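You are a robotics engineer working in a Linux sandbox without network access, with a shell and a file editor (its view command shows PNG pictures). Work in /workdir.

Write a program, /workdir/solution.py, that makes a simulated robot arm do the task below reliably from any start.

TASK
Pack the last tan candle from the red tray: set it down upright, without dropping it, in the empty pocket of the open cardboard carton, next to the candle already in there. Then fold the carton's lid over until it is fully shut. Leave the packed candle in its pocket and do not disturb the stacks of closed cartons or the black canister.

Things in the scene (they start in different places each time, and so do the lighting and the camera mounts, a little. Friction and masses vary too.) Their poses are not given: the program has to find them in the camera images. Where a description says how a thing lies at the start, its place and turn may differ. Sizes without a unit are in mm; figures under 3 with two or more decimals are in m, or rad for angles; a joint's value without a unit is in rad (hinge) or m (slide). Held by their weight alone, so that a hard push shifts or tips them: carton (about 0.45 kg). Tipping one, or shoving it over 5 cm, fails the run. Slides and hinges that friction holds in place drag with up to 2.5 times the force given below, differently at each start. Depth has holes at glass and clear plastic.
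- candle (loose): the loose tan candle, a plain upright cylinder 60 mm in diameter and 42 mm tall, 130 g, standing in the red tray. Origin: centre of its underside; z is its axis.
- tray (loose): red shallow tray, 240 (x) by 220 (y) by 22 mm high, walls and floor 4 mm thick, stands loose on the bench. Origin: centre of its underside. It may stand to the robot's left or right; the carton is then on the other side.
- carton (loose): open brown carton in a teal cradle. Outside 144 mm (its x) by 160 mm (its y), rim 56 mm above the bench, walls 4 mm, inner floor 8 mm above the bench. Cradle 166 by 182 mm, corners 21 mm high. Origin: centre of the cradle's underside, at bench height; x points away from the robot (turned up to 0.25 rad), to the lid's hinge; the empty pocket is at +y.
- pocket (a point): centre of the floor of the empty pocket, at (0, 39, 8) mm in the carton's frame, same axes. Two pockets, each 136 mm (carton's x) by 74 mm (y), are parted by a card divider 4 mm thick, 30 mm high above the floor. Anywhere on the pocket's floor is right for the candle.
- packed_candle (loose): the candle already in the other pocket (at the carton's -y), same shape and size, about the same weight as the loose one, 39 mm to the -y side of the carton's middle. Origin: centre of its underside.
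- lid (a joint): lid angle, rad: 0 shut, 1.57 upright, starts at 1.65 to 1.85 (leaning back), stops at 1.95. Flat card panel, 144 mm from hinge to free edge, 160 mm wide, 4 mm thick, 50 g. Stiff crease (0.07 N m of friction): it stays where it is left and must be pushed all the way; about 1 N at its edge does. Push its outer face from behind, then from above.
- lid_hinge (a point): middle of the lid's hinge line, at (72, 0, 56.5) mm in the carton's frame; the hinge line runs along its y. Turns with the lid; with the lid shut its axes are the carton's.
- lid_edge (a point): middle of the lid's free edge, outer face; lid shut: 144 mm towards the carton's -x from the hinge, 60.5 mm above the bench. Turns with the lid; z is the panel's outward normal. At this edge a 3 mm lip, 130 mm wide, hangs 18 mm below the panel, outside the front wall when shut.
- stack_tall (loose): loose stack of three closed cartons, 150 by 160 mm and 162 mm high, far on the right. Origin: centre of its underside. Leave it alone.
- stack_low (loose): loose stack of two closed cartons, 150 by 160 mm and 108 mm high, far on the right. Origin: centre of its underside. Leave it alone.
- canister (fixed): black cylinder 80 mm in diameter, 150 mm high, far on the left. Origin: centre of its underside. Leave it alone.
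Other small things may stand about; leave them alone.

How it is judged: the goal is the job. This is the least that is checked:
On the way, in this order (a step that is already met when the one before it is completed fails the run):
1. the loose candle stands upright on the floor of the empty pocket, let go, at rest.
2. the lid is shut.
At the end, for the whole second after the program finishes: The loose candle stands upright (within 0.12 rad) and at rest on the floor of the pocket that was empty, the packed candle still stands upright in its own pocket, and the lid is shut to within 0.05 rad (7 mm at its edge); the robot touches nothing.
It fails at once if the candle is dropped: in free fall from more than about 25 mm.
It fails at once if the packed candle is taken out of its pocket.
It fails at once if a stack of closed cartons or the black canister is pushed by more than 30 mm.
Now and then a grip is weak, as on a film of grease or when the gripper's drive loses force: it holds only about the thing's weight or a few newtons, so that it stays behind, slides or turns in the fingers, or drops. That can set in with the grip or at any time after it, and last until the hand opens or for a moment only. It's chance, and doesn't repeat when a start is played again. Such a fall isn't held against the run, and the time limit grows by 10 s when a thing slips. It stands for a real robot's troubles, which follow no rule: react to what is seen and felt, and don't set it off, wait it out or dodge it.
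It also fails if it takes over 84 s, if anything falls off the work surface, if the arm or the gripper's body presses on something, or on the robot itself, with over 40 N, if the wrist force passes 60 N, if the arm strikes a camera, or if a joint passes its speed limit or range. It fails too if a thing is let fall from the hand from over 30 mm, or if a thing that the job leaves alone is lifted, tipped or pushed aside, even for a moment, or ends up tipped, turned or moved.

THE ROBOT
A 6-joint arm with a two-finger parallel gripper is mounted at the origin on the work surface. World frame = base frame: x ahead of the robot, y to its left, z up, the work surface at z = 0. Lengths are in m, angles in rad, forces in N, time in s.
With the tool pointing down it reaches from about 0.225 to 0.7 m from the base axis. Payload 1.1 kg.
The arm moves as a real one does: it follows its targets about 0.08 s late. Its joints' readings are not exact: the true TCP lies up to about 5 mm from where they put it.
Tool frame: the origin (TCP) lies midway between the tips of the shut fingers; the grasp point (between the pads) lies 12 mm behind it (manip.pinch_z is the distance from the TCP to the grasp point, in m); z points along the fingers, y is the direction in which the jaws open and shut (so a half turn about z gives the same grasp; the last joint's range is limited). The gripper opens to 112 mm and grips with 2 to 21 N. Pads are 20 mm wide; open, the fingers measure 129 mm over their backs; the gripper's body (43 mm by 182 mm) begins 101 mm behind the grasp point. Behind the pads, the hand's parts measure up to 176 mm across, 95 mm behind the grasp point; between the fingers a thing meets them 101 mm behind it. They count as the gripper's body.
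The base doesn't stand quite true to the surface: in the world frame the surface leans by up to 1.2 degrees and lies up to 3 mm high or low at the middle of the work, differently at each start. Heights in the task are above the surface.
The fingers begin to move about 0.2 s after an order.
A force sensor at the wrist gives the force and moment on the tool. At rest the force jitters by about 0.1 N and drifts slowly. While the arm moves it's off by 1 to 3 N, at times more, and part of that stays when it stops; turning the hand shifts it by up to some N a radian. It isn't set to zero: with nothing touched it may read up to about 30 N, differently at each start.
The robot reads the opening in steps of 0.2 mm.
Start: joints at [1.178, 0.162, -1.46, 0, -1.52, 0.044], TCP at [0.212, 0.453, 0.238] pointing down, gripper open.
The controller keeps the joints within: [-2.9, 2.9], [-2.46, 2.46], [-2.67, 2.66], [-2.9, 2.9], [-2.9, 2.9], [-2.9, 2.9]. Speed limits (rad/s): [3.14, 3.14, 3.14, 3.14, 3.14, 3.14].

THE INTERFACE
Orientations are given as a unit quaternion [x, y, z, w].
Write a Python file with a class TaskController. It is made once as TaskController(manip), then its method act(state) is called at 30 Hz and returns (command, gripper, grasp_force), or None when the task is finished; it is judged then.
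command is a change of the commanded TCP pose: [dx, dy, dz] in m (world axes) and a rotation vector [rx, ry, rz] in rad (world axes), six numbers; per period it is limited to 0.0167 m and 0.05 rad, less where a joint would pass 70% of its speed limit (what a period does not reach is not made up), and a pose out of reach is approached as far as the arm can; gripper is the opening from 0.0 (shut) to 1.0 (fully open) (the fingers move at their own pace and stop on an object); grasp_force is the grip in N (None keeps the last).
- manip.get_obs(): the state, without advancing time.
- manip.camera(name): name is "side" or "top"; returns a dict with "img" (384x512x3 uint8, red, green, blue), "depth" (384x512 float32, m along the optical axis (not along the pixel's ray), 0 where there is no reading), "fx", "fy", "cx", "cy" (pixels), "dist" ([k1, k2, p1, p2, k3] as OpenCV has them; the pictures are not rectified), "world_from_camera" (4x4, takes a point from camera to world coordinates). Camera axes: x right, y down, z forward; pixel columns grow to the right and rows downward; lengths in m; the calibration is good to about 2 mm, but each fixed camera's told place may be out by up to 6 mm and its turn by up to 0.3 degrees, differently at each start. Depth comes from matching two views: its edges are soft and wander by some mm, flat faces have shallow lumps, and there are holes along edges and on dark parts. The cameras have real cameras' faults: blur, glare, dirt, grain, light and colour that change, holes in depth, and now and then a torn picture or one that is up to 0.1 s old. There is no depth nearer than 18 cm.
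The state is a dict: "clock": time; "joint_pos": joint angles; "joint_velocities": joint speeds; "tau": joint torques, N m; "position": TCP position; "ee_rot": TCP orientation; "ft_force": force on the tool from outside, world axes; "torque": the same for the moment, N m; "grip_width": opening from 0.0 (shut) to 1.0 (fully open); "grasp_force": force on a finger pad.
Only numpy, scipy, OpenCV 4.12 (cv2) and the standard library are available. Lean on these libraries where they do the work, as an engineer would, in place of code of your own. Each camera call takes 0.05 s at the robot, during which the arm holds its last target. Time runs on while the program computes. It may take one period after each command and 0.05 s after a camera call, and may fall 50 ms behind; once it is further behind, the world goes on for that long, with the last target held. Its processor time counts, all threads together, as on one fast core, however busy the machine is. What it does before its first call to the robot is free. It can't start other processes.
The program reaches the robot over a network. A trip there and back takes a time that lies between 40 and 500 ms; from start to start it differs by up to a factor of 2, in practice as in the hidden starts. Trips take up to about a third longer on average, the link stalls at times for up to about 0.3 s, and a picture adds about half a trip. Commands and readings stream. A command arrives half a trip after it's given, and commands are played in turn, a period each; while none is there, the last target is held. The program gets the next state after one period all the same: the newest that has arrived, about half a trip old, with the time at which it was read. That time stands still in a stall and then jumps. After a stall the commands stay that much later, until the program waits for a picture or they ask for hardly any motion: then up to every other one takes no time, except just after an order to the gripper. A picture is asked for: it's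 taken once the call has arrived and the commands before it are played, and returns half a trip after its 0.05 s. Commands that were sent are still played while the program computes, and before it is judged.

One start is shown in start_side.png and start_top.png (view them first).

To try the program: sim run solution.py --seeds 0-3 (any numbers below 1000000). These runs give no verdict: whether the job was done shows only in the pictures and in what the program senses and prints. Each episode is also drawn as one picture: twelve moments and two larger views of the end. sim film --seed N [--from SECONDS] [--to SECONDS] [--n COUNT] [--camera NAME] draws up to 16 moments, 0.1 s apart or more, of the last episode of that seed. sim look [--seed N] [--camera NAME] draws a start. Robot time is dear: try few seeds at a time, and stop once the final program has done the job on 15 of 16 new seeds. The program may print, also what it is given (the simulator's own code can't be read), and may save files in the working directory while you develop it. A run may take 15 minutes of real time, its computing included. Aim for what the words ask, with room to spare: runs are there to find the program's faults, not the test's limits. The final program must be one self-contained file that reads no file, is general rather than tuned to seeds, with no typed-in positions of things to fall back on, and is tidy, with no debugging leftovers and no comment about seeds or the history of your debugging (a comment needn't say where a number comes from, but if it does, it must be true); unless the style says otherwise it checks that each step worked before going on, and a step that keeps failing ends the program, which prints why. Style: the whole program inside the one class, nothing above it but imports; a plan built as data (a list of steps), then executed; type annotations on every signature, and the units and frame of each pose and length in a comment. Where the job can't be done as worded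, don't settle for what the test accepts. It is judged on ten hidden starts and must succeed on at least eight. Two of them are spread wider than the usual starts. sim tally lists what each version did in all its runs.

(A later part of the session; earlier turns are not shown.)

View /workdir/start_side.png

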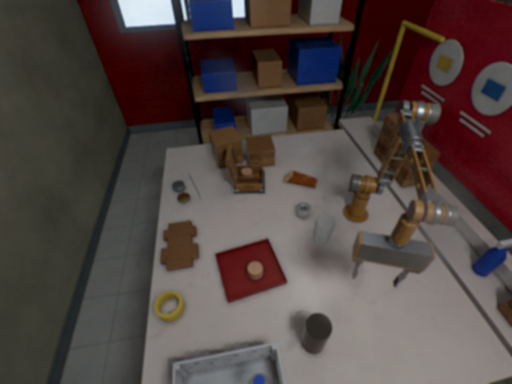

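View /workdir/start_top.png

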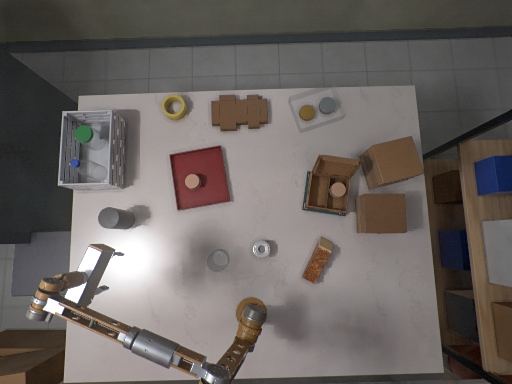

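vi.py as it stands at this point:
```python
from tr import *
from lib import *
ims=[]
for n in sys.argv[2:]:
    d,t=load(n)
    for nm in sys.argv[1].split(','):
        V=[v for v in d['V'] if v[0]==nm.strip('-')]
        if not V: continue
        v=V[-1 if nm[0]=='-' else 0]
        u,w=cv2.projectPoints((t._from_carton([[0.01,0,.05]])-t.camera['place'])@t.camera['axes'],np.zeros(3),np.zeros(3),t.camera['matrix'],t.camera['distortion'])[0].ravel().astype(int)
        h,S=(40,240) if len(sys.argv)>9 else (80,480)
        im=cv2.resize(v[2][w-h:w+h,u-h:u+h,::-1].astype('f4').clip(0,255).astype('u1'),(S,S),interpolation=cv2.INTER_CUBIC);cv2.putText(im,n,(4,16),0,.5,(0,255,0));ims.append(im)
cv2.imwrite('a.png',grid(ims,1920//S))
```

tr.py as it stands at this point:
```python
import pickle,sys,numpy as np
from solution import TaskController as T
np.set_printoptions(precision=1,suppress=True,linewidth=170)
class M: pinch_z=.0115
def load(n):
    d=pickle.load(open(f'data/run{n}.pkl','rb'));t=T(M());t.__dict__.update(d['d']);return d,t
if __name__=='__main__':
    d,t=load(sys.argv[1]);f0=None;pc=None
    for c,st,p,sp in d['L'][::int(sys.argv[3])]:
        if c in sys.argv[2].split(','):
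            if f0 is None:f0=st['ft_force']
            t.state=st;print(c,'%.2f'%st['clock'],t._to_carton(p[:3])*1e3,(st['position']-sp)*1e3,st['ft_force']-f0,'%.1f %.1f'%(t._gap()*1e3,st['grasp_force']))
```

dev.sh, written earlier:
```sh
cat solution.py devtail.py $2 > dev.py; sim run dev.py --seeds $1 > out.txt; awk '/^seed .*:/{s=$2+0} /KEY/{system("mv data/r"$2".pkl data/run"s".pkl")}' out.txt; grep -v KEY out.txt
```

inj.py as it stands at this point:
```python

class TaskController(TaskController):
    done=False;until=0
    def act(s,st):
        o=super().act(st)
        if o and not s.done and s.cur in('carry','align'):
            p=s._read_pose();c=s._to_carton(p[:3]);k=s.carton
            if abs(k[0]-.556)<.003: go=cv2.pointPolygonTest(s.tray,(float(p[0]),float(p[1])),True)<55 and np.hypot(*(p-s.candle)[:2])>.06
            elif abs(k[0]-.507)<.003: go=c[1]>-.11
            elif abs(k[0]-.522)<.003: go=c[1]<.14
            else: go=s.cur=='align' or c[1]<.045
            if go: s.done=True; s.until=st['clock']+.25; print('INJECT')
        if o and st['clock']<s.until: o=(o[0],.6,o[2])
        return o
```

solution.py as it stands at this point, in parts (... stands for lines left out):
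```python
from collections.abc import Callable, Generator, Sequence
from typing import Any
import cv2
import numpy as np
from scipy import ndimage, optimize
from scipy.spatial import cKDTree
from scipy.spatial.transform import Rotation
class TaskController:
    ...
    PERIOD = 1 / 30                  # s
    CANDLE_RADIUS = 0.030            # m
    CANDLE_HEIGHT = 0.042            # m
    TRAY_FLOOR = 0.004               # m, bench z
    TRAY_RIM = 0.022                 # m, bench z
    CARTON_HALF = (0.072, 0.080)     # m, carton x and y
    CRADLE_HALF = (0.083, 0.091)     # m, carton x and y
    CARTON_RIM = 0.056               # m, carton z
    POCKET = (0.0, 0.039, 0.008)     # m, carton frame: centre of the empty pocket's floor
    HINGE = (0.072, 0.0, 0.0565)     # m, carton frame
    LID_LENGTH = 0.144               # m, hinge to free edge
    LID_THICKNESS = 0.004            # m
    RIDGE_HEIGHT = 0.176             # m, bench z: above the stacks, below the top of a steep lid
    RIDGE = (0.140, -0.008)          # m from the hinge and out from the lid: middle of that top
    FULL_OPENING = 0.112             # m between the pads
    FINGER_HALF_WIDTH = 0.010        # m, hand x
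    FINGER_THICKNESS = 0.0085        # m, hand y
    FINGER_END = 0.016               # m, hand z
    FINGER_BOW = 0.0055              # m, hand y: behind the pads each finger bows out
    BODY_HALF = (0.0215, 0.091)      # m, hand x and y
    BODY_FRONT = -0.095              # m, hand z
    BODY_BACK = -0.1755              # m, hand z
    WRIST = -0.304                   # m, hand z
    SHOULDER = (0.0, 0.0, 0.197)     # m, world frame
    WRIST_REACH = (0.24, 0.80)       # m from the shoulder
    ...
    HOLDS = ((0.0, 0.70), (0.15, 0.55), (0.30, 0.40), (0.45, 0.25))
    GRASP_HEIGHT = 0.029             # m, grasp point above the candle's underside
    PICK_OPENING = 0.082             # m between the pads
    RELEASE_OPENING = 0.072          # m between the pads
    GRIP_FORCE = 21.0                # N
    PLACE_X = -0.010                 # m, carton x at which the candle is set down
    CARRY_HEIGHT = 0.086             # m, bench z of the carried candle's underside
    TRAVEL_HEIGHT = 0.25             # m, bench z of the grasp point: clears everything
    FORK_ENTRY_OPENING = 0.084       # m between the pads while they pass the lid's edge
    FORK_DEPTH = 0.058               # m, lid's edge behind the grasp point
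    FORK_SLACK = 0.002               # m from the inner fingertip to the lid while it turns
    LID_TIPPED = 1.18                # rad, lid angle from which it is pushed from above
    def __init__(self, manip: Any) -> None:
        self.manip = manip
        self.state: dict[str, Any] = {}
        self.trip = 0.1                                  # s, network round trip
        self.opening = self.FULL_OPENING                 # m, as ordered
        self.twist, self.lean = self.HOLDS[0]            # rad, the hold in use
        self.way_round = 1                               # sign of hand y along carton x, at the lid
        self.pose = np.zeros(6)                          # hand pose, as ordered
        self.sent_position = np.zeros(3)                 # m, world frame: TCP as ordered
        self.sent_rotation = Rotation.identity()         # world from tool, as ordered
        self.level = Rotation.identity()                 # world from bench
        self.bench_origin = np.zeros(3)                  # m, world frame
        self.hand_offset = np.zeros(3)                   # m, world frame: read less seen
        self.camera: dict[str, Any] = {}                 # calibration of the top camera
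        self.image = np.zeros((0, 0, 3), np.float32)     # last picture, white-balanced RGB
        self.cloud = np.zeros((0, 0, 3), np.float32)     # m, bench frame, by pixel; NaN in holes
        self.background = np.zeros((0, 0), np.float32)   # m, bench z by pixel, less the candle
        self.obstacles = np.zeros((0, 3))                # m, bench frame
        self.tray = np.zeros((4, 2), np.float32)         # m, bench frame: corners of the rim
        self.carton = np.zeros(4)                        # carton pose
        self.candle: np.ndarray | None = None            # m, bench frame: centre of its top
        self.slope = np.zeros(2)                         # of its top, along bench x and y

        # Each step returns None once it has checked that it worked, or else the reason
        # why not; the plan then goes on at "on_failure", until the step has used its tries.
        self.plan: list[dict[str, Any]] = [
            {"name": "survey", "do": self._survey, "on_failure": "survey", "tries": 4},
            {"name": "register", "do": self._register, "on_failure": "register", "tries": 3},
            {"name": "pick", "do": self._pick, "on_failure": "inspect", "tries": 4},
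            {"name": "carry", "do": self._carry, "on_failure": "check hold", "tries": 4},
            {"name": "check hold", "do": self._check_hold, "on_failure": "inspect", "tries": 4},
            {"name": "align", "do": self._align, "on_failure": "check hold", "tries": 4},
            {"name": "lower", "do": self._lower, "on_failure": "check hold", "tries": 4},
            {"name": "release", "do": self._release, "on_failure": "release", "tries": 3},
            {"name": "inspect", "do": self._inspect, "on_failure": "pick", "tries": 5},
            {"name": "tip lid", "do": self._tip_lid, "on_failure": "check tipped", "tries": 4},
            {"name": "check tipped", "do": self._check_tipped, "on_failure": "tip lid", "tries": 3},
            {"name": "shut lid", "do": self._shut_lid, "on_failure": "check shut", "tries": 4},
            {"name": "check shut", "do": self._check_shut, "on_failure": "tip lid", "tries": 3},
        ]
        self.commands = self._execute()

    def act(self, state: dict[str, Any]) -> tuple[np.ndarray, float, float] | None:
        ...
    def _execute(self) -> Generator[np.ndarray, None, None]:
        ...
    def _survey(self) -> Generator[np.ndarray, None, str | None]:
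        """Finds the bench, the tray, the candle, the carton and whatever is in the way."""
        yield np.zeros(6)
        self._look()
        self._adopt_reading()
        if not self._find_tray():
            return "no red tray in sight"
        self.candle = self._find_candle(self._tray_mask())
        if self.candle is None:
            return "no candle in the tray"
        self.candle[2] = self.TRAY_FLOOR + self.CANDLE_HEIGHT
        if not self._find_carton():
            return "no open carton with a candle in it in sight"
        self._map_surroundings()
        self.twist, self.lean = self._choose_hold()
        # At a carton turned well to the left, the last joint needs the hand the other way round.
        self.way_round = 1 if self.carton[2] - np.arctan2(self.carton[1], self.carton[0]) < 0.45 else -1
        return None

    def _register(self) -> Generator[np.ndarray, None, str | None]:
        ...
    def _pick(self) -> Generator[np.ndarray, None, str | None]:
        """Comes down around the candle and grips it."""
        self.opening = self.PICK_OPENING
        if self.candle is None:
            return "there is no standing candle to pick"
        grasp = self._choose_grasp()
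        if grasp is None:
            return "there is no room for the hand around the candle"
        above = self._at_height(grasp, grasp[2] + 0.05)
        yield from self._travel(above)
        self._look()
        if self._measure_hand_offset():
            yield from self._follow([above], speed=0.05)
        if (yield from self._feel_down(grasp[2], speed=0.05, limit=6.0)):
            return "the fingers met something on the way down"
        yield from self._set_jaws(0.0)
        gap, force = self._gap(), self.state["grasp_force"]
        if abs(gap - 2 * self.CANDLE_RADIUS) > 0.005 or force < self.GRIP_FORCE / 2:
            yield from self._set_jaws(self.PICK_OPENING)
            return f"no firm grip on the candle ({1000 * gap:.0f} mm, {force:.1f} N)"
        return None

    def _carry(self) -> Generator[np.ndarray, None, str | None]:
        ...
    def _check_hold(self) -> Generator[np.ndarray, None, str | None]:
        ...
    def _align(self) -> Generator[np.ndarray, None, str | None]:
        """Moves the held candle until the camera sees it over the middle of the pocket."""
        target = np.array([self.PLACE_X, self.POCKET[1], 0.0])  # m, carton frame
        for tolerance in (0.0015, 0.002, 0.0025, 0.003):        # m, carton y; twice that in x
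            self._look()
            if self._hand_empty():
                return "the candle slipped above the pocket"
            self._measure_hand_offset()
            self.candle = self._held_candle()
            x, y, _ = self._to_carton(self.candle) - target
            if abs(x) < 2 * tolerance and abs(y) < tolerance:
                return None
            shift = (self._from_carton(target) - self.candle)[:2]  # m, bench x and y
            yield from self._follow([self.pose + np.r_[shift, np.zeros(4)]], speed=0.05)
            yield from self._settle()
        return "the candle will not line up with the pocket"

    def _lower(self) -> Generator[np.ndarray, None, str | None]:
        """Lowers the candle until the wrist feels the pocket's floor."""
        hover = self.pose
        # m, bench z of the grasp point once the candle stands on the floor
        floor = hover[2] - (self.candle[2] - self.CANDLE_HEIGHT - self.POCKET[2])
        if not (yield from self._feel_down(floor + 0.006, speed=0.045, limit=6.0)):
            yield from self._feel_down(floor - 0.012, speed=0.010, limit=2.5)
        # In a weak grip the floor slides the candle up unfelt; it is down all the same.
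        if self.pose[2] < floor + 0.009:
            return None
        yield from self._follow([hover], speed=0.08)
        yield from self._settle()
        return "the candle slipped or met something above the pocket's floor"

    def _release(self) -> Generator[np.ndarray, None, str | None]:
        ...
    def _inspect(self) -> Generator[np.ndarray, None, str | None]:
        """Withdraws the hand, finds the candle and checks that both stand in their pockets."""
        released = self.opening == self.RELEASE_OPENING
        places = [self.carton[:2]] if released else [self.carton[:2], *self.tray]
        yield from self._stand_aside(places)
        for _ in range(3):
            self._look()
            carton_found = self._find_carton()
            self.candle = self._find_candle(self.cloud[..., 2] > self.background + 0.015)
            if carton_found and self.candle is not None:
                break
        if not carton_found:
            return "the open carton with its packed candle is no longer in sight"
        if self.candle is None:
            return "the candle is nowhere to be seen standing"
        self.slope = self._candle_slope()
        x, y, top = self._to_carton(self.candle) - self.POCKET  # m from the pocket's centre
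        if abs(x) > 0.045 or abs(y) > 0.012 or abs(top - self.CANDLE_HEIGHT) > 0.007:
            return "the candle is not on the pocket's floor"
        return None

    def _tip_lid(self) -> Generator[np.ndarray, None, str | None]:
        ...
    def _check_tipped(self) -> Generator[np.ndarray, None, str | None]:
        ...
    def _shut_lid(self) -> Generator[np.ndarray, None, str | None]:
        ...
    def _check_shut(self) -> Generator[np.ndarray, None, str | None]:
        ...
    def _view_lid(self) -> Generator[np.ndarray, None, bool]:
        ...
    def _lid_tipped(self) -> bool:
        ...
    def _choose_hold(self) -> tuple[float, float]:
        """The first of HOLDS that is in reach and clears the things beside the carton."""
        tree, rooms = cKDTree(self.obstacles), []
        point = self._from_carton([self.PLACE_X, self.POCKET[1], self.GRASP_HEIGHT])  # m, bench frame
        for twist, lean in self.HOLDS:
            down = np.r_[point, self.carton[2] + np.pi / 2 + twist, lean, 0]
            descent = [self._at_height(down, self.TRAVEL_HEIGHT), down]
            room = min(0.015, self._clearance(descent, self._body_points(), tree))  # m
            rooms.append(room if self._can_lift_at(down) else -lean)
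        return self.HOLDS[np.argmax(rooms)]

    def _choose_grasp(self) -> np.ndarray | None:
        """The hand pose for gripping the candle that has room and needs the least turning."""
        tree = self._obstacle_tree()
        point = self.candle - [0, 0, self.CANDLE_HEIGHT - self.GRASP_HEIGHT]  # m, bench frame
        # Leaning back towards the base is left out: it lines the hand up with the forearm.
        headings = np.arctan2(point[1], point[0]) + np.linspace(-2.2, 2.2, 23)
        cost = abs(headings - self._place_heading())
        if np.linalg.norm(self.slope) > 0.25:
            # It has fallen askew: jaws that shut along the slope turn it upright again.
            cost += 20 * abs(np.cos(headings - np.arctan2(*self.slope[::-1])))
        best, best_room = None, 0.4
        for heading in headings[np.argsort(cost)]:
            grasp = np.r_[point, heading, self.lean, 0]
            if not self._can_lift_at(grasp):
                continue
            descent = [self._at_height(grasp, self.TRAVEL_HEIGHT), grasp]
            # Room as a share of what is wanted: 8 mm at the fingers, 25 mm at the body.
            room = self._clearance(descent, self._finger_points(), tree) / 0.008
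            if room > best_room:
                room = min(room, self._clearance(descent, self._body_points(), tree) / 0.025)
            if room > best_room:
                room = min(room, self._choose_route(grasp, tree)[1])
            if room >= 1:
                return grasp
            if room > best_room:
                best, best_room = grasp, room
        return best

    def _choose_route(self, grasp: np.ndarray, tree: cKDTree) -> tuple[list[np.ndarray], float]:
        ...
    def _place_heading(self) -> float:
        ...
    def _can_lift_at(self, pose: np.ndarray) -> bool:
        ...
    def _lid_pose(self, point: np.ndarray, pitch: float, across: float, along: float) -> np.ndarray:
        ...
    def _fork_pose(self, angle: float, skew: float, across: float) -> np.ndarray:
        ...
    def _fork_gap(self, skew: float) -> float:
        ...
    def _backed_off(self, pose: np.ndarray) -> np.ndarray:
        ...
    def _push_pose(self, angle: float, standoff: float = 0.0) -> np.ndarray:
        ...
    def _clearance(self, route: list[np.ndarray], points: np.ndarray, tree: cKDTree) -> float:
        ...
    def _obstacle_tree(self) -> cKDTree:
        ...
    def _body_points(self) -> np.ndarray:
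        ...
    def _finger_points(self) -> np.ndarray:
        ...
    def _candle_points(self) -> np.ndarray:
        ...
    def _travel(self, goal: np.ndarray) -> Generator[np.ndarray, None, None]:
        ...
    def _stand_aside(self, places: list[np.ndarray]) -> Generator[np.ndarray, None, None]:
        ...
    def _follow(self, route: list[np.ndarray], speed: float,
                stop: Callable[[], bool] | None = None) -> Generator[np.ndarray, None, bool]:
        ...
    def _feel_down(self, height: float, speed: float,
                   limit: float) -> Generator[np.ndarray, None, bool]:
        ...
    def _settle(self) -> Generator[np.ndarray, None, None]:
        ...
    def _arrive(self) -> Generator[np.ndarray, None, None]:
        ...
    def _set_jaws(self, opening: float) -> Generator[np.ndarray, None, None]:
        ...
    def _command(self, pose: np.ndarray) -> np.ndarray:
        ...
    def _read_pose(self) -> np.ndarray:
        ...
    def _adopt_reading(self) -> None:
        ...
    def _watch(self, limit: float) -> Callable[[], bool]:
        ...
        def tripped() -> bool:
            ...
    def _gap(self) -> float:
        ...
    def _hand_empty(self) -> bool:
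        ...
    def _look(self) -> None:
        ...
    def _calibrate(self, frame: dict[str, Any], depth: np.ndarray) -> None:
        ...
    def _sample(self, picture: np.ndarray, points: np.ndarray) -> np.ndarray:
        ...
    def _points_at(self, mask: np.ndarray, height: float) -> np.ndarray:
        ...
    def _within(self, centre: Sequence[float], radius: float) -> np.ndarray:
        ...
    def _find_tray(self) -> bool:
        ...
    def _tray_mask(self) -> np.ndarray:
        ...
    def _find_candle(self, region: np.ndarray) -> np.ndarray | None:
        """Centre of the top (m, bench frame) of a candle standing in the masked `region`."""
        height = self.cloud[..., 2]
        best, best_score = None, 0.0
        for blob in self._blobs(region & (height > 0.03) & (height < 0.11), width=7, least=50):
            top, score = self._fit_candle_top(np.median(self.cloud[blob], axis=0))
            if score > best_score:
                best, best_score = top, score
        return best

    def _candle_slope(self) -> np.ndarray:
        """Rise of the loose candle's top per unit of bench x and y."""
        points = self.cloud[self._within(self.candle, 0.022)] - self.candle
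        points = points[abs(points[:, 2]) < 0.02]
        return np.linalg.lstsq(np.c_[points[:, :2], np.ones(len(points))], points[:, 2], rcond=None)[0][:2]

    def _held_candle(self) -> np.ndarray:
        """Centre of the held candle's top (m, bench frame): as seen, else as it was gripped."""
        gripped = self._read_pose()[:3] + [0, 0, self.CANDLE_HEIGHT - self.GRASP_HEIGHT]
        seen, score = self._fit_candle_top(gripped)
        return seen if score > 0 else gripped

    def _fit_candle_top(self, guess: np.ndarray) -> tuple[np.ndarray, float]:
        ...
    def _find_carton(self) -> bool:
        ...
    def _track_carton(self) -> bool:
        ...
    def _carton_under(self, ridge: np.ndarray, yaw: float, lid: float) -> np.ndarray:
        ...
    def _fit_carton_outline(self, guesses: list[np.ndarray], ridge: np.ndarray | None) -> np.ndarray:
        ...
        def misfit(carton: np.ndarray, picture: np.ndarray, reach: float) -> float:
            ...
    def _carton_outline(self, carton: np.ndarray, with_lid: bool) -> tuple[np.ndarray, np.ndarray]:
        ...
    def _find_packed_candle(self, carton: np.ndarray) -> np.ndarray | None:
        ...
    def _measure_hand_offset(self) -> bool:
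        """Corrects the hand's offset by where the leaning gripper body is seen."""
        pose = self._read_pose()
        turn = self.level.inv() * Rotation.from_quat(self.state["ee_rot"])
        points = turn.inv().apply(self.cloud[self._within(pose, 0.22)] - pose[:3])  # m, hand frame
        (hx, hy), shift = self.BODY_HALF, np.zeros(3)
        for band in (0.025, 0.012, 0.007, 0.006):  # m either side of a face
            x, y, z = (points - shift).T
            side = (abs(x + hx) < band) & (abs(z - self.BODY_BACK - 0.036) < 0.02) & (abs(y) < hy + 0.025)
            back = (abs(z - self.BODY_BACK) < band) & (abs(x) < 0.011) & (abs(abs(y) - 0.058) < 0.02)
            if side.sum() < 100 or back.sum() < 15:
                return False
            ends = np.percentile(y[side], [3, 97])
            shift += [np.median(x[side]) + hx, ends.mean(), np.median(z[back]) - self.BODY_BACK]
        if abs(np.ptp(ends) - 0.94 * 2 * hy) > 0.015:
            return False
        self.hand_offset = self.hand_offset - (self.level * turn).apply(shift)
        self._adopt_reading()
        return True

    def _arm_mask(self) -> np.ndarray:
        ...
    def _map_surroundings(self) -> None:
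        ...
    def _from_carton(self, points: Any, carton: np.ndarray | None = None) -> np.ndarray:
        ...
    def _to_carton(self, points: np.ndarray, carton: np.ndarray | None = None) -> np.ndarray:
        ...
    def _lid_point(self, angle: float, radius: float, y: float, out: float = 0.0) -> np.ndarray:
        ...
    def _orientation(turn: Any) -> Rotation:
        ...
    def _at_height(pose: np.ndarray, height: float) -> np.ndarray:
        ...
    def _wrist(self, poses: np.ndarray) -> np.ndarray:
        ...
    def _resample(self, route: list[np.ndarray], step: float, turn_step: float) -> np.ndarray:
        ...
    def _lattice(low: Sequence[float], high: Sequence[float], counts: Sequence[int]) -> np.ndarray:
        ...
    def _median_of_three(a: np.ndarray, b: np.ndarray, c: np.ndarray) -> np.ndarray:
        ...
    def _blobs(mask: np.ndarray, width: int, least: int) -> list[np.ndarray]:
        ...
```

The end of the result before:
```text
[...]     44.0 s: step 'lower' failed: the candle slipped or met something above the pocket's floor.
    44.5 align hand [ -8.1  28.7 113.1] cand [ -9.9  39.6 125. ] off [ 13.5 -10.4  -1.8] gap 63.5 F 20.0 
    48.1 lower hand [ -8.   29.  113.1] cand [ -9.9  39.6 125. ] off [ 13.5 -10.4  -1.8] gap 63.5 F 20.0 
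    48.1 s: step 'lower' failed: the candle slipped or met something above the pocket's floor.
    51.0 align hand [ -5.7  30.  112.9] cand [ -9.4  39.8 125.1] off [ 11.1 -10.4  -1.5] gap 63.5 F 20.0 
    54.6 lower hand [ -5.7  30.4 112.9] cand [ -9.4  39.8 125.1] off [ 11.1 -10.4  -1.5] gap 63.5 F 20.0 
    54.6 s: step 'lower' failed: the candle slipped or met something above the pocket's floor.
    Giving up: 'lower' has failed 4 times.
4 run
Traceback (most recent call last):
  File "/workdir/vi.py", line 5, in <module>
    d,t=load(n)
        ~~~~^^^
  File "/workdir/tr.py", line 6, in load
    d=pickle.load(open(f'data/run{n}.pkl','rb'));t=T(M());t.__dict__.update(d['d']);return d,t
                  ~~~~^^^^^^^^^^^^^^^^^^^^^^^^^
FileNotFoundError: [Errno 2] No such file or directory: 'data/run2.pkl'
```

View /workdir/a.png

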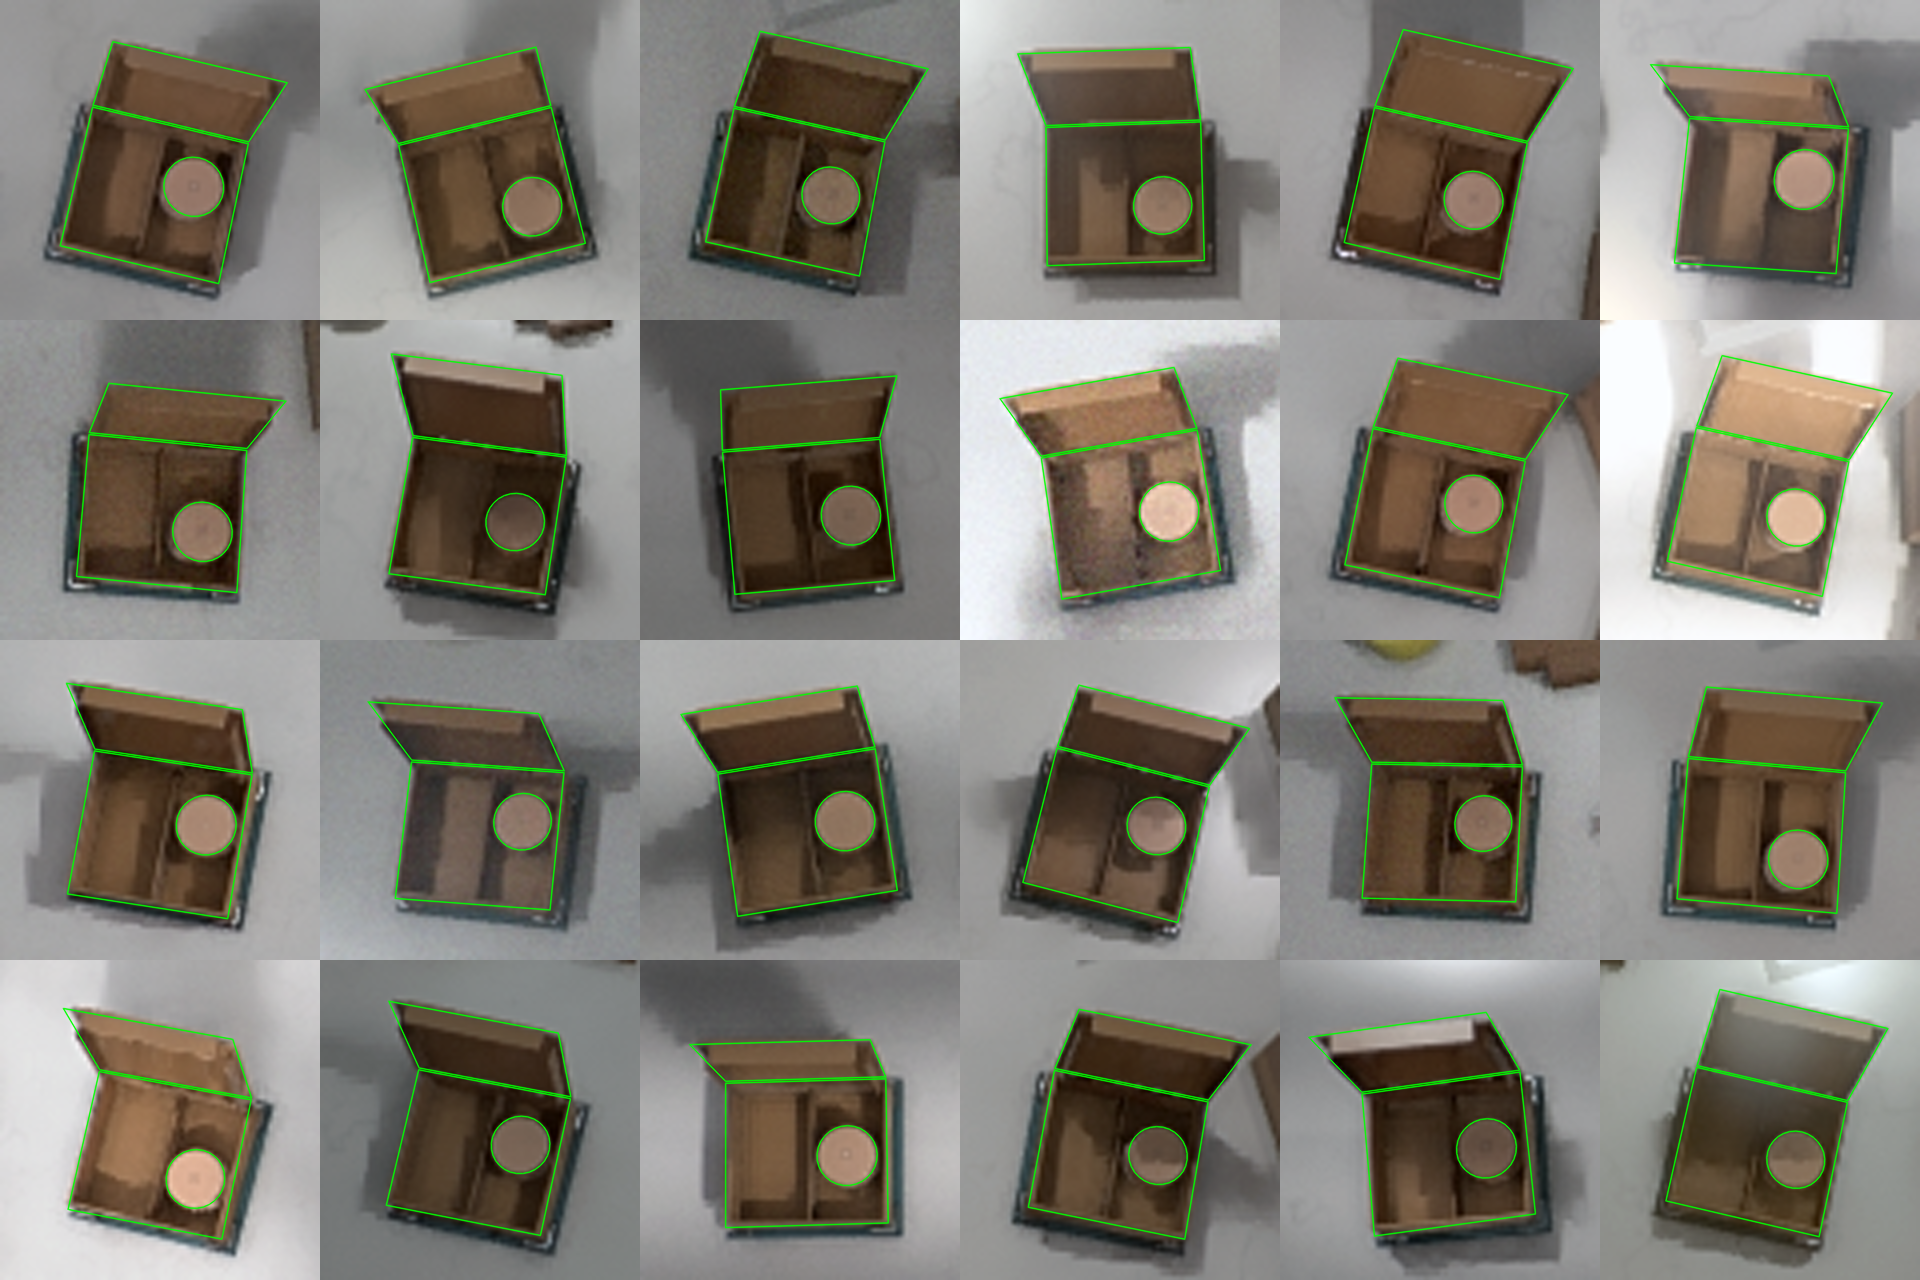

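```bash
cd /workdir; python3 vi.py -inspect,-align 15 17 3 6; python3 - <<'E'
from tr import *
np.set_printoptions(precision=2)
for n in (15,17,6,8,11,13,20,22,23,3,9,10):
    d,t=load(n)
    for v in d['V']:
        t.image=v[2].astype('f4');t.cloud=v[3];t.state=v[1];t.pose=v[4] if len(v[4])==6 else np.r_[v[4],0];t.hand_offset=v[5]
        if v[0]=='align': t.candle=t._held_candle()
        elif v[0]=='inspect': t.candle=t._find_candle(t.cloud[...,2]>t.background+.015)
        else: continue
        s=t._candle_slope();s=t._to_carton(np.r_[s+t.carton[:2],0])[:2]
        print(n,v[0],t._to_carton(t.candle)*1e3,s,'%.2f'%t._fit_candle_top(t.candle)[1])
E
python3 tr.py 15 lower 4 | head -22
```

View /workdir/a.png

```text
15 inspect [-170.56  435.62   44.36] [ 0.16 -0.03] 0.98
15 align [ -9.2   41.17 127.67] [-0.15 -0.02] 0.00
15 inspect [-9.71 28.33 62.09] [ 0.04 -0.12] 0.68
15 align [-11.97  34.37 128.83] [0.04 0.56] 0.63
15 align [ -9.77  38.08 128.29] [-0.07  0.37] 0.67
15 align [ -9.64  38.38 128.1 ] [-0.06  0.49] 0.65
15 align [ -9.8   37.75 125.73] [-0.08  0.35] 0.66
15 align [-10.42  37.89 127.49] [-0.06  0.47] 0.65
17 inspect [-14.59  35.68  67.74] [ 0.16 -0.74] 0.89
17 align [ -8.84  53.2  118.1 ] [-0.19  0.38] 0.72
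17 align [-11.96  35.75 125.78] [0.06 0.15] 0.60
17 align [ -9.98  39.1  125.24] [0.04 0.08] 0.69
17 align [-10.34  39.98 127.66] [0.2  0.07] 0.70
17 align [ -9.61  39.13 125.19] [-0.06  0.14] 0.70
17 align [ -7.92  40.85 123.8 ] [-0.07  0.15] 0.72
17 align [-11.72  35.69 126.46] [0.01 0.17] 0.62
17 align [ -9.    39.13 125.1 ] [0.03 0.23] 0.70
6 align [ -8.1   45.88 120.1 ] [-0.14  1.59] 0.00
6 align [ -8.81  40.   121.66] [-0.16  1.7 ] 0.60
6 inspect [-9.4  38.78 47.66] [0.11 0.17] 0.96
8 align [ -6.02  41.66 126.45] [-0.09  0.24] 0.95
8 align [ -6.46  40.53 125.38] [-0.1   0.16] 0.94
8 inspect [-6.89 39.82 49.82] [-0.05  0.12] 0.97
11 align [-19.55  45.43 122.84] [0.12 0.16] 0.89
11 align [-14.68  37.   124.86] [0.17 0.17] 0.90
11 inspect [-14.44  38.61  49.3 ] [-0.01  0.18] 0.96
13 align [ -9.48  35.67 128.92] [-0.17  0.07] 0.66
13 align [-12.73  38.57 129.36] [-0.13  0.16] 0.57
13 inspect [-14.72  42.35  50.39] [-0.   -0.03] 0.97
20 align [ -9.99  31.43 123.78] [ 0.1  -0.02] 0.89
20 align [-10.89  40.54 124.17] [0.07 0.03] 0.88
20 inspect [-12.15  40.55  47.69] [0.08 0.11] 0.96
22 align [-12.29  30.01 125.2 ] [-0.07 -0.06] 0.89
22 align [-13.89  38.13 126.74] [-0.04 -0.06] 0.88
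22 inspect [-13.46  36.78  50.33] [-0.01 -0.04] 0.96
23 align [ -4.43  41.8  127.16] [-0.07  0.  ] 0.97
23 align [ -3.29  40.13 127.98] [-0.12 -0.  ] 0.97
23 inspect [-3.73 39.5  49.23] [-0.03 -0.15] 0.97
3 inspect [-50.53 -35.92  96.41] [-0.16 -0.08] 0.88
3 align [ -7.52  40.78 127.09] [-0.22  0.03] 0.86
3 inspect [-12.1  39.4  49. ] [ 0.01 -0.01] 0.98
9 inspect [ -31.89 -387.76   45.69] [-0.03 -0.04] 0.94
9 align [-10.78  35.98 127.64] [-0.06 -0.07] 0.78
9 align [ -8.94  37.81 127.61] [-0.04 -0.06] 0.83
9 inspect [-9.59 36.39 50.11] [-0.12  0.06] 0.92
10 inspect [-90.44 448.77  47.61] [0.16 0.02] 0.96
10 align [-13.19  38.12 119.96] [-0.09  0.14] 0.83
10 inspect [-13.51  38.34  45.66] [ 0.09 -0.07] 0.95
lower 39.85 [ -8.8  43.8 113.9] [-0.2 -0.1 -0.1] [0. 0. 0.] 59.3 21.0
lower 40.46 [ -8.8  43.8 113. ] [-0.  -0.   0.9] [-0.1  0.  -0.1] 59.3 21.0
lower 40.59 [ -8.8  43.8 109.3] [-0.1 -0.1  4.4] [ 0.  -0.1  0.1] 59.3 21.0
lower 40.73 [ -8.8  43.8 103.6] [0.9 0.1 8. ] [-0.2  0.6 -0.1] 59.3 21.0
lower 40.86 [-8.8 43.8 97.6] [1.5 0.2 8.9] [-0.   0.1  1.1] 59.3 21.0
lower 40.99 [-8.8 43.8 91.7] [0.7 0.  8.3] [ 0.6  0.7 -1.2] 59.3 21.0
lower 41.12 [-8.8 43.8 85.8] [ 0.3 -0.   8. ] [ 0.4 -0.3 -0.4] 59.3 21.0
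lower 41.26 [-8.8 43.8 79.9] [ 0.1 -0.1  7.8] [ 1.1  0.1 -0.2] 59.3 21.0
lower 41.39 [-8.8 43.8 74. ] [ 0.1 -0.1  7.8] [ 0.7  0.3 -0.5] 59.3 21.0
lower 41.52 [-8.8 43.8 68.1] [ 0.  -0.1  7.8] [ 0.3  0.4 -0. ] 59.3 21.0
lower 41.66 [-8.8 43.8 62.1] [ 0.  -0.1  7.8] [ 0.2  0.1 -0.9] 59.3 21.0
lower 41.79 [-8.8 43.8 56.2] [ 0.  -0.1  7.8] [ 0.6 -0.5  0. ] 59.3 21.0
lower 41.92 [-8.8 43.8 50.3] [ 0.  -0.1  7.8] [ 0.  -0.4  0.3] 59.3 21.0
lower 42.06 [-8.8 43.8 44.8] [ 0.  -0.1  7.3] [-0.2  1.3 -0.3] 59.3 21.0
lower 42.19 [-8.8 43.8 41.9] [ 0.2 -0.8  6.3] [-0.4  0.1  5.4] 59.3 21.0
lower 42.33 [-8.8 43.8 48.1] [ 0.2 -0.9 -0. ] [-1.1  2.1 10. ] 59.3 21.1
lower 42.46 [-8.8 43.8 48.1] [ 0.2 -0.7  0.1] [-0.6 -0.4  4.6] 59.3 21.0
lower 42.59 [-8.8 43.8 48.1] [ 0.2 -0.7  0. ] [ 0.1 -0.2  5.4] 59.3 21.0
lower 42.73 [-8.8 43.8 48.4] [ 0.1 -0.7 -0.3] [-0.  -0.2  5.6] 59.3 21.0
lower 42.86 [-8.8 43.8 52.3] [ 0.1 -0.6 -4.2] [-0.1 -0.4  4.9] 59.3 21.0
lower 42.99 [-8.8 43.8 61.3] [ -0.5  -0.1 -13. ] [ 0.7  0.3 -0.3] 59.3 21.0
lower 43.12 [-8.8 43.8 71.8] [ -2.4   1.5 -17.5] [-0.8 -0.7  0. ] 59.3 21.0
Exception ignored on flushing sys.stdout:
BrokenPipeError: [Errno 32] Broken pipe
```

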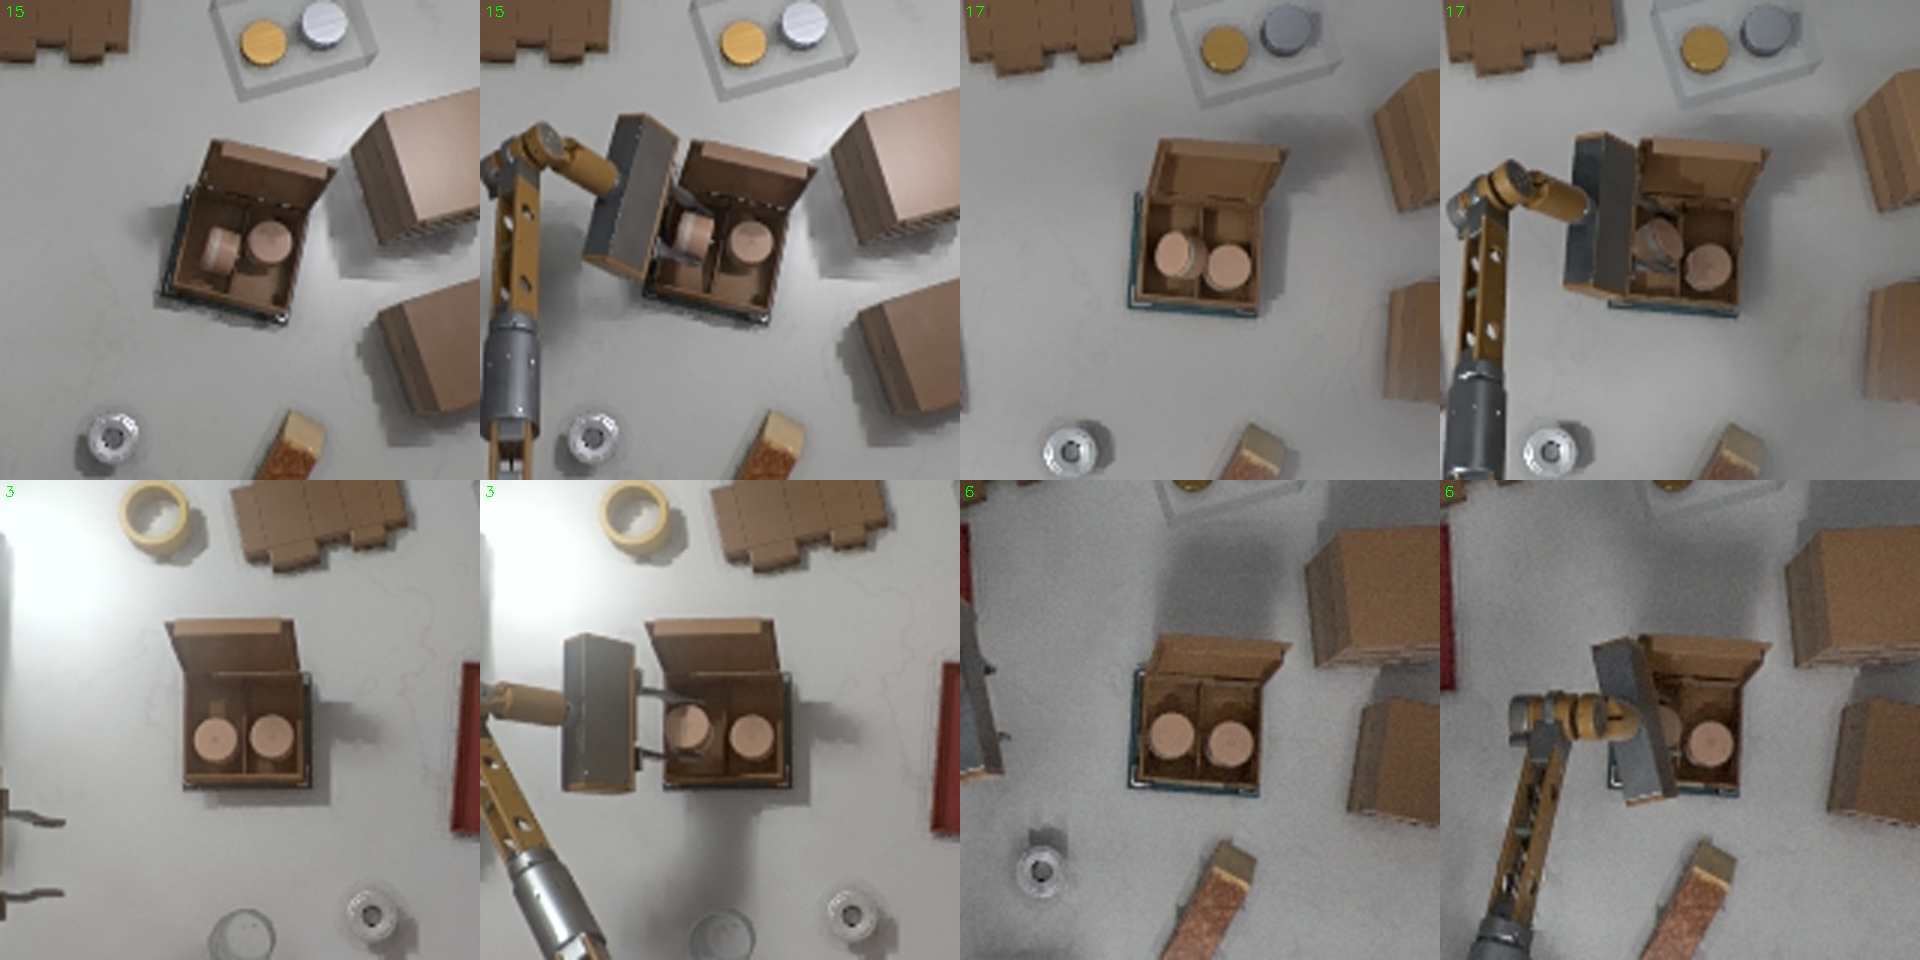

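```bash
cd /workdir; cat ed0.py - > ed5.py <<'E'
rep("force < self.GRIP_FORCE / 2","force < 0.75 * self.GRIP_FORCE")
rep("        self.slope = np.zeros(2)                         # of its top, along bench x and y\n",
"        self.axis = np.array([0.0, 0.0, 1.0])            # unit vector, bench frame: the candle's\n"
"        self.aim = self.POCKET[1]                        # m, carton y for the held candle's top\n")
rep("self.slope = self._candle_slope()","self.axis = self._candle_axis()")
fn("    def _candle_slope(","    def _held_candle(",'''    def _candle_axis(self) -> np.ndarray:
        """The loose candle's axis (bench frame): vertical, unless its top clearly slopes."""
        points = self.cloud[self._within(self.candle, 0.022)] - self.candle  # m, bench axes
        points = points[abs(points[:, 2]) < 0.02]
        slope = np.linalg.lstsq(np.c_[points[:, :2], np.ones(len(points))], points[:, 2], rcond=None)[0][:2]
        axis = np.r_[-slope if np.linalg.norm(slope) > 0.27 else np.zeros(2), 1.0]
        return axis / np.linalg.norm(axis)

''')
rep("        self.twist, self.lean = self._choose_hold()\n","")
rep("        grasp = self._choose_grasp()\n","        self.twist, self.lean = self._choose_hold()\n        self.aim = self.POCKET[1]\n        grasp = self._choose_grasp()\n")
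rep('''            rooms.append(room if self._can_lift_at(down) else -lean)''','''            # A candle that has fallen askew adds its own tilt to the lean at the pick.
            usable = self._can_lift_at(down) and lean + np.arccos(self.axis[2]) < 1.0
            rooms.append(room if usable else -lean)''')
fn("        point = self.candle - [0, 0","        # Leaning back","        point = self.candle - (self.CANDLE_HEIGHT - self.GRASP_HEIGHT) * self.axis  # m, bench frame\n")
fn("        cost = abs(headings","            if not self._can_lift_at(grasp)",'''        best, best_room = None, 0.3
        for heading in headings[np.argsort(abs(headings - self._place_heading()))]:
            tilt = np.arctan2(self.axis[:2] @ [np.cos(heading), np.sin(heading)], self.axis[2])  # rad
            grasp = np.r_[point, heading, self.lean + tilt, 0]
''')
rep("target = np.array([self.PLACE_X, self.POCKET[1], 0.0])  # m, carton frame","target = np.array([self.PLACE_X, self.aim, 0.0])  # m, carton frame")
rep("0.0025, 0.003):        # m","0.0025, 0.003):  # m")
rep('''        if self.pose[2] < floor + 0.009:
            return None
''','''        short = self.pose[2] - floor  # m
        if short < 0.013:
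            return None
        # Where it stopped tells whether it met the divider or the higher outer wall.
        self.aim += 0.004 if abs(short - self.DIVIDER_HEIGHT) < 0.009 else -0.004
''')
rep('''        return "the candle slipped or met something above the pocket's floor"''','''        return f"the candle slipped or met something {1000 * short:.0f} mm above the pocket's floor"''')
rep("    HINGE = ","    DIVIDER_HEIGHT = 0.030           # m above the pocket's floor\n    HINGE = ")
rep("best, best_score = None, 0.0","best, best_score = None, 0.75")
rep("side.sum() < 100","side.sum() < 130")
open('solution.py','w').write(s)
E
python3 ed5.py; sed -i 's/np.hypot(\*(p-s.candle)\[:2\])/np.hypot(*(p[:2]-s.candle[:2]))/; s/True)<55/True)<22/' inj.py; sh dev.sh 2,17 inj.py | grep -v 'register\|check hold\|release\|drawn\|carry hand'; python3 vi.py inspect,-align 2 17
```

View /workdir/a.png

```text
seed 2: ran (59.63 s, 0.75 s of it while the program computed)
  peaks (forces smoothed over 0.04 s; joint_speed as a share of its limit): {'wrist_N': 6.72, 'joint_speed': 0.36}
  printed:
    0.4 survey hand [-476.4  605.5  235.7] cand [-216.6  456.2   46. ] off [0. 0. 0.] gap 112.1 F 0.0 [ 556.7 -233.3 -202.7 1784.9]
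    8.3 pick hand [-216.9  456.3   33. ] cand [-216.6  456.2   46. ] off [-1.5 -4.  -8.7] gap 59.6 F 21.0 
    INJECT
    10.6 s: step 'carry' failed: the candle slipped on the way.
    14.6 inspect hand [-568.   565.8  250. ] cand [-141.6  359.7   56.9] off [-1.5 -4.  -8.7] gap 0.4 F 0.0 [ 556.5 -233.3 -202.8 1789. ]
    14.6 s: step 'inspect' failed: the candle is not on the pocket's floor.
    21.5 pick hand [-142.3  352.7   45.7] cand [-141.6  359.7   56.9] off [ 1.3 -2.2 -5.9] gap 60.7 F 20.7 
    26.4 align hand [-10.6  31.1 114.9] cand [ -8.8  37.5 126.2] off [ 1.3 -2.2 -5.9] gap 60.7 F 20.7 
    29.6 lower hand [-10.5  31.4  43.7] cand [ -8.8  37.5 126.2] off [ 1.3 -2.2 -5.9] gap 60.7 F 20.6 
    33.4 inspect hand [-169.4  274.3  250. ] cand [-11.2  40.2  49.5] off [ 1.3 -2.2 -5.9] gap 72.1 F 0.0 [ 556.4 -233.6 -199.5 1789.6]
    43.5 tip lid hand [-15.3  -2.2 204.5] cand [-11.2  40.2  49.5] off [ 1.3 -2.2 -5.9] gap 84.0 F 0.0 
    46.9 check tipped hand [-175.9  271.8  249.8] cand [-13.1  40.7  49.5] off [ 1.3 -2.2 -5.9] gap 84.0 F 0.0 [ 557.4 -234.6 -218.3 1199. ]
    55.0 shut lid hand [-31.9  -2.3  74.4] cand [-13.1  40.7  49.5] off [ 1.3 -2.2 -5.9] gap 0.4 F 2.5 
    58.1 check shut hand [-175.2  269.5  249.9] cand [-14.2  39.7  49.5] off [ 1.3 -2.2 -5.9] gap 0.4 F 0.0 [ 558.9 -233.8 -210.9   -9.2]
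    Done: the candle is packed and the lid is shut.
seed 17: ran (29.06 s, 1.8 s of it while the program computed)
  peaks (forces smoothed over 0.04 s; joint_speed as a share of its limit): {'wrist_N': 2.78, 'joint_speed': 0.25}
  printed:
    0.4 survey hand [-361.1  644.1  234.9] cand [-110.8  494.7   46. ] off [0. 0. 0.] gap 112.1 F 0.0 [ 522.3 -212.5  -75.1 1781.9]
    8.7 pick hand [-110.9  494.6   33.1] cand [-110.8  494.7   46. ] off [10.2 -6.9 -1.1] gap 59.8 F 21.0 
    INJECT
    12.6 s: step 'carry' failed: the candle slipped on the way.
    18.5 inspect hand [-501.2  623.6  250.1] cand None off [10.2 -6.9 -1.1] gap 0.4 F 0.0 [ 522.  -213.3  -72.  1780.3]
    18.5 s: step 'inspect' failed: the candle is nowhere to be seen standing.
    18.5 pick hand [-501.2  623.6  250.1] cand None off [10.2 -6.9 -1.1] gap 0.4 F 0.0 
    18.5 s: step 'pick' failed: there is no standing candle to pick.
    21.8 inspect hand [-504.4  625.2  250. ] cand None off [10.2 -6.9 -1.1] gap 82.0 F 0.0 [ 522.1 -213.3  -70.3 1778. ]
    21.8 s: step 'inspect' failed: the candle is nowhere to be seen standing.
    21.8 pick hand [-504.4  625.2  250. ] cand None off [10.2 -6.9 -1.1] gap 82.0 F 0.0 
    21.8 s: step 'pick' failed: there is no standing candle to pick.
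    25.0 inspect hand [-503.   623.9  250. ] cand None off [10.2 -6.9 -1.1] gap 82.0 F 0.0 [ 521.9 -213.2  -72.1 1779.2]
    25.0 s: step 'inspect' failed: the candle is nowhere to be seen standing.
    25.0 pick hand [-503.   623.9  250. ] cand None off [10.2 -6.9 -1.1] gap 82.0 F 0.0 
    25.0 s: step 'pick' failed: there is no standing candle to pick.
    27.5 inspect hand [-501.9  625.1  250. ] cand None off [10.2 -6.9 -1.1] gap 82.0 F 0.0 [ 522.1 -213.4  -70.  1779.4]
    27.5 s: step 'inspect' failed: the candle is nowhere to be seen standing.
    27.5 pick hand [-501.9  625.1  250. ] cand None off [10.2 -6.9 -1.1] gap 82.0 F 0.0 
    27.5 s: step 'pick' failed: there is no standing candle to pick.
    Giving up: 'pick' has failed 4 times.
2 run
```

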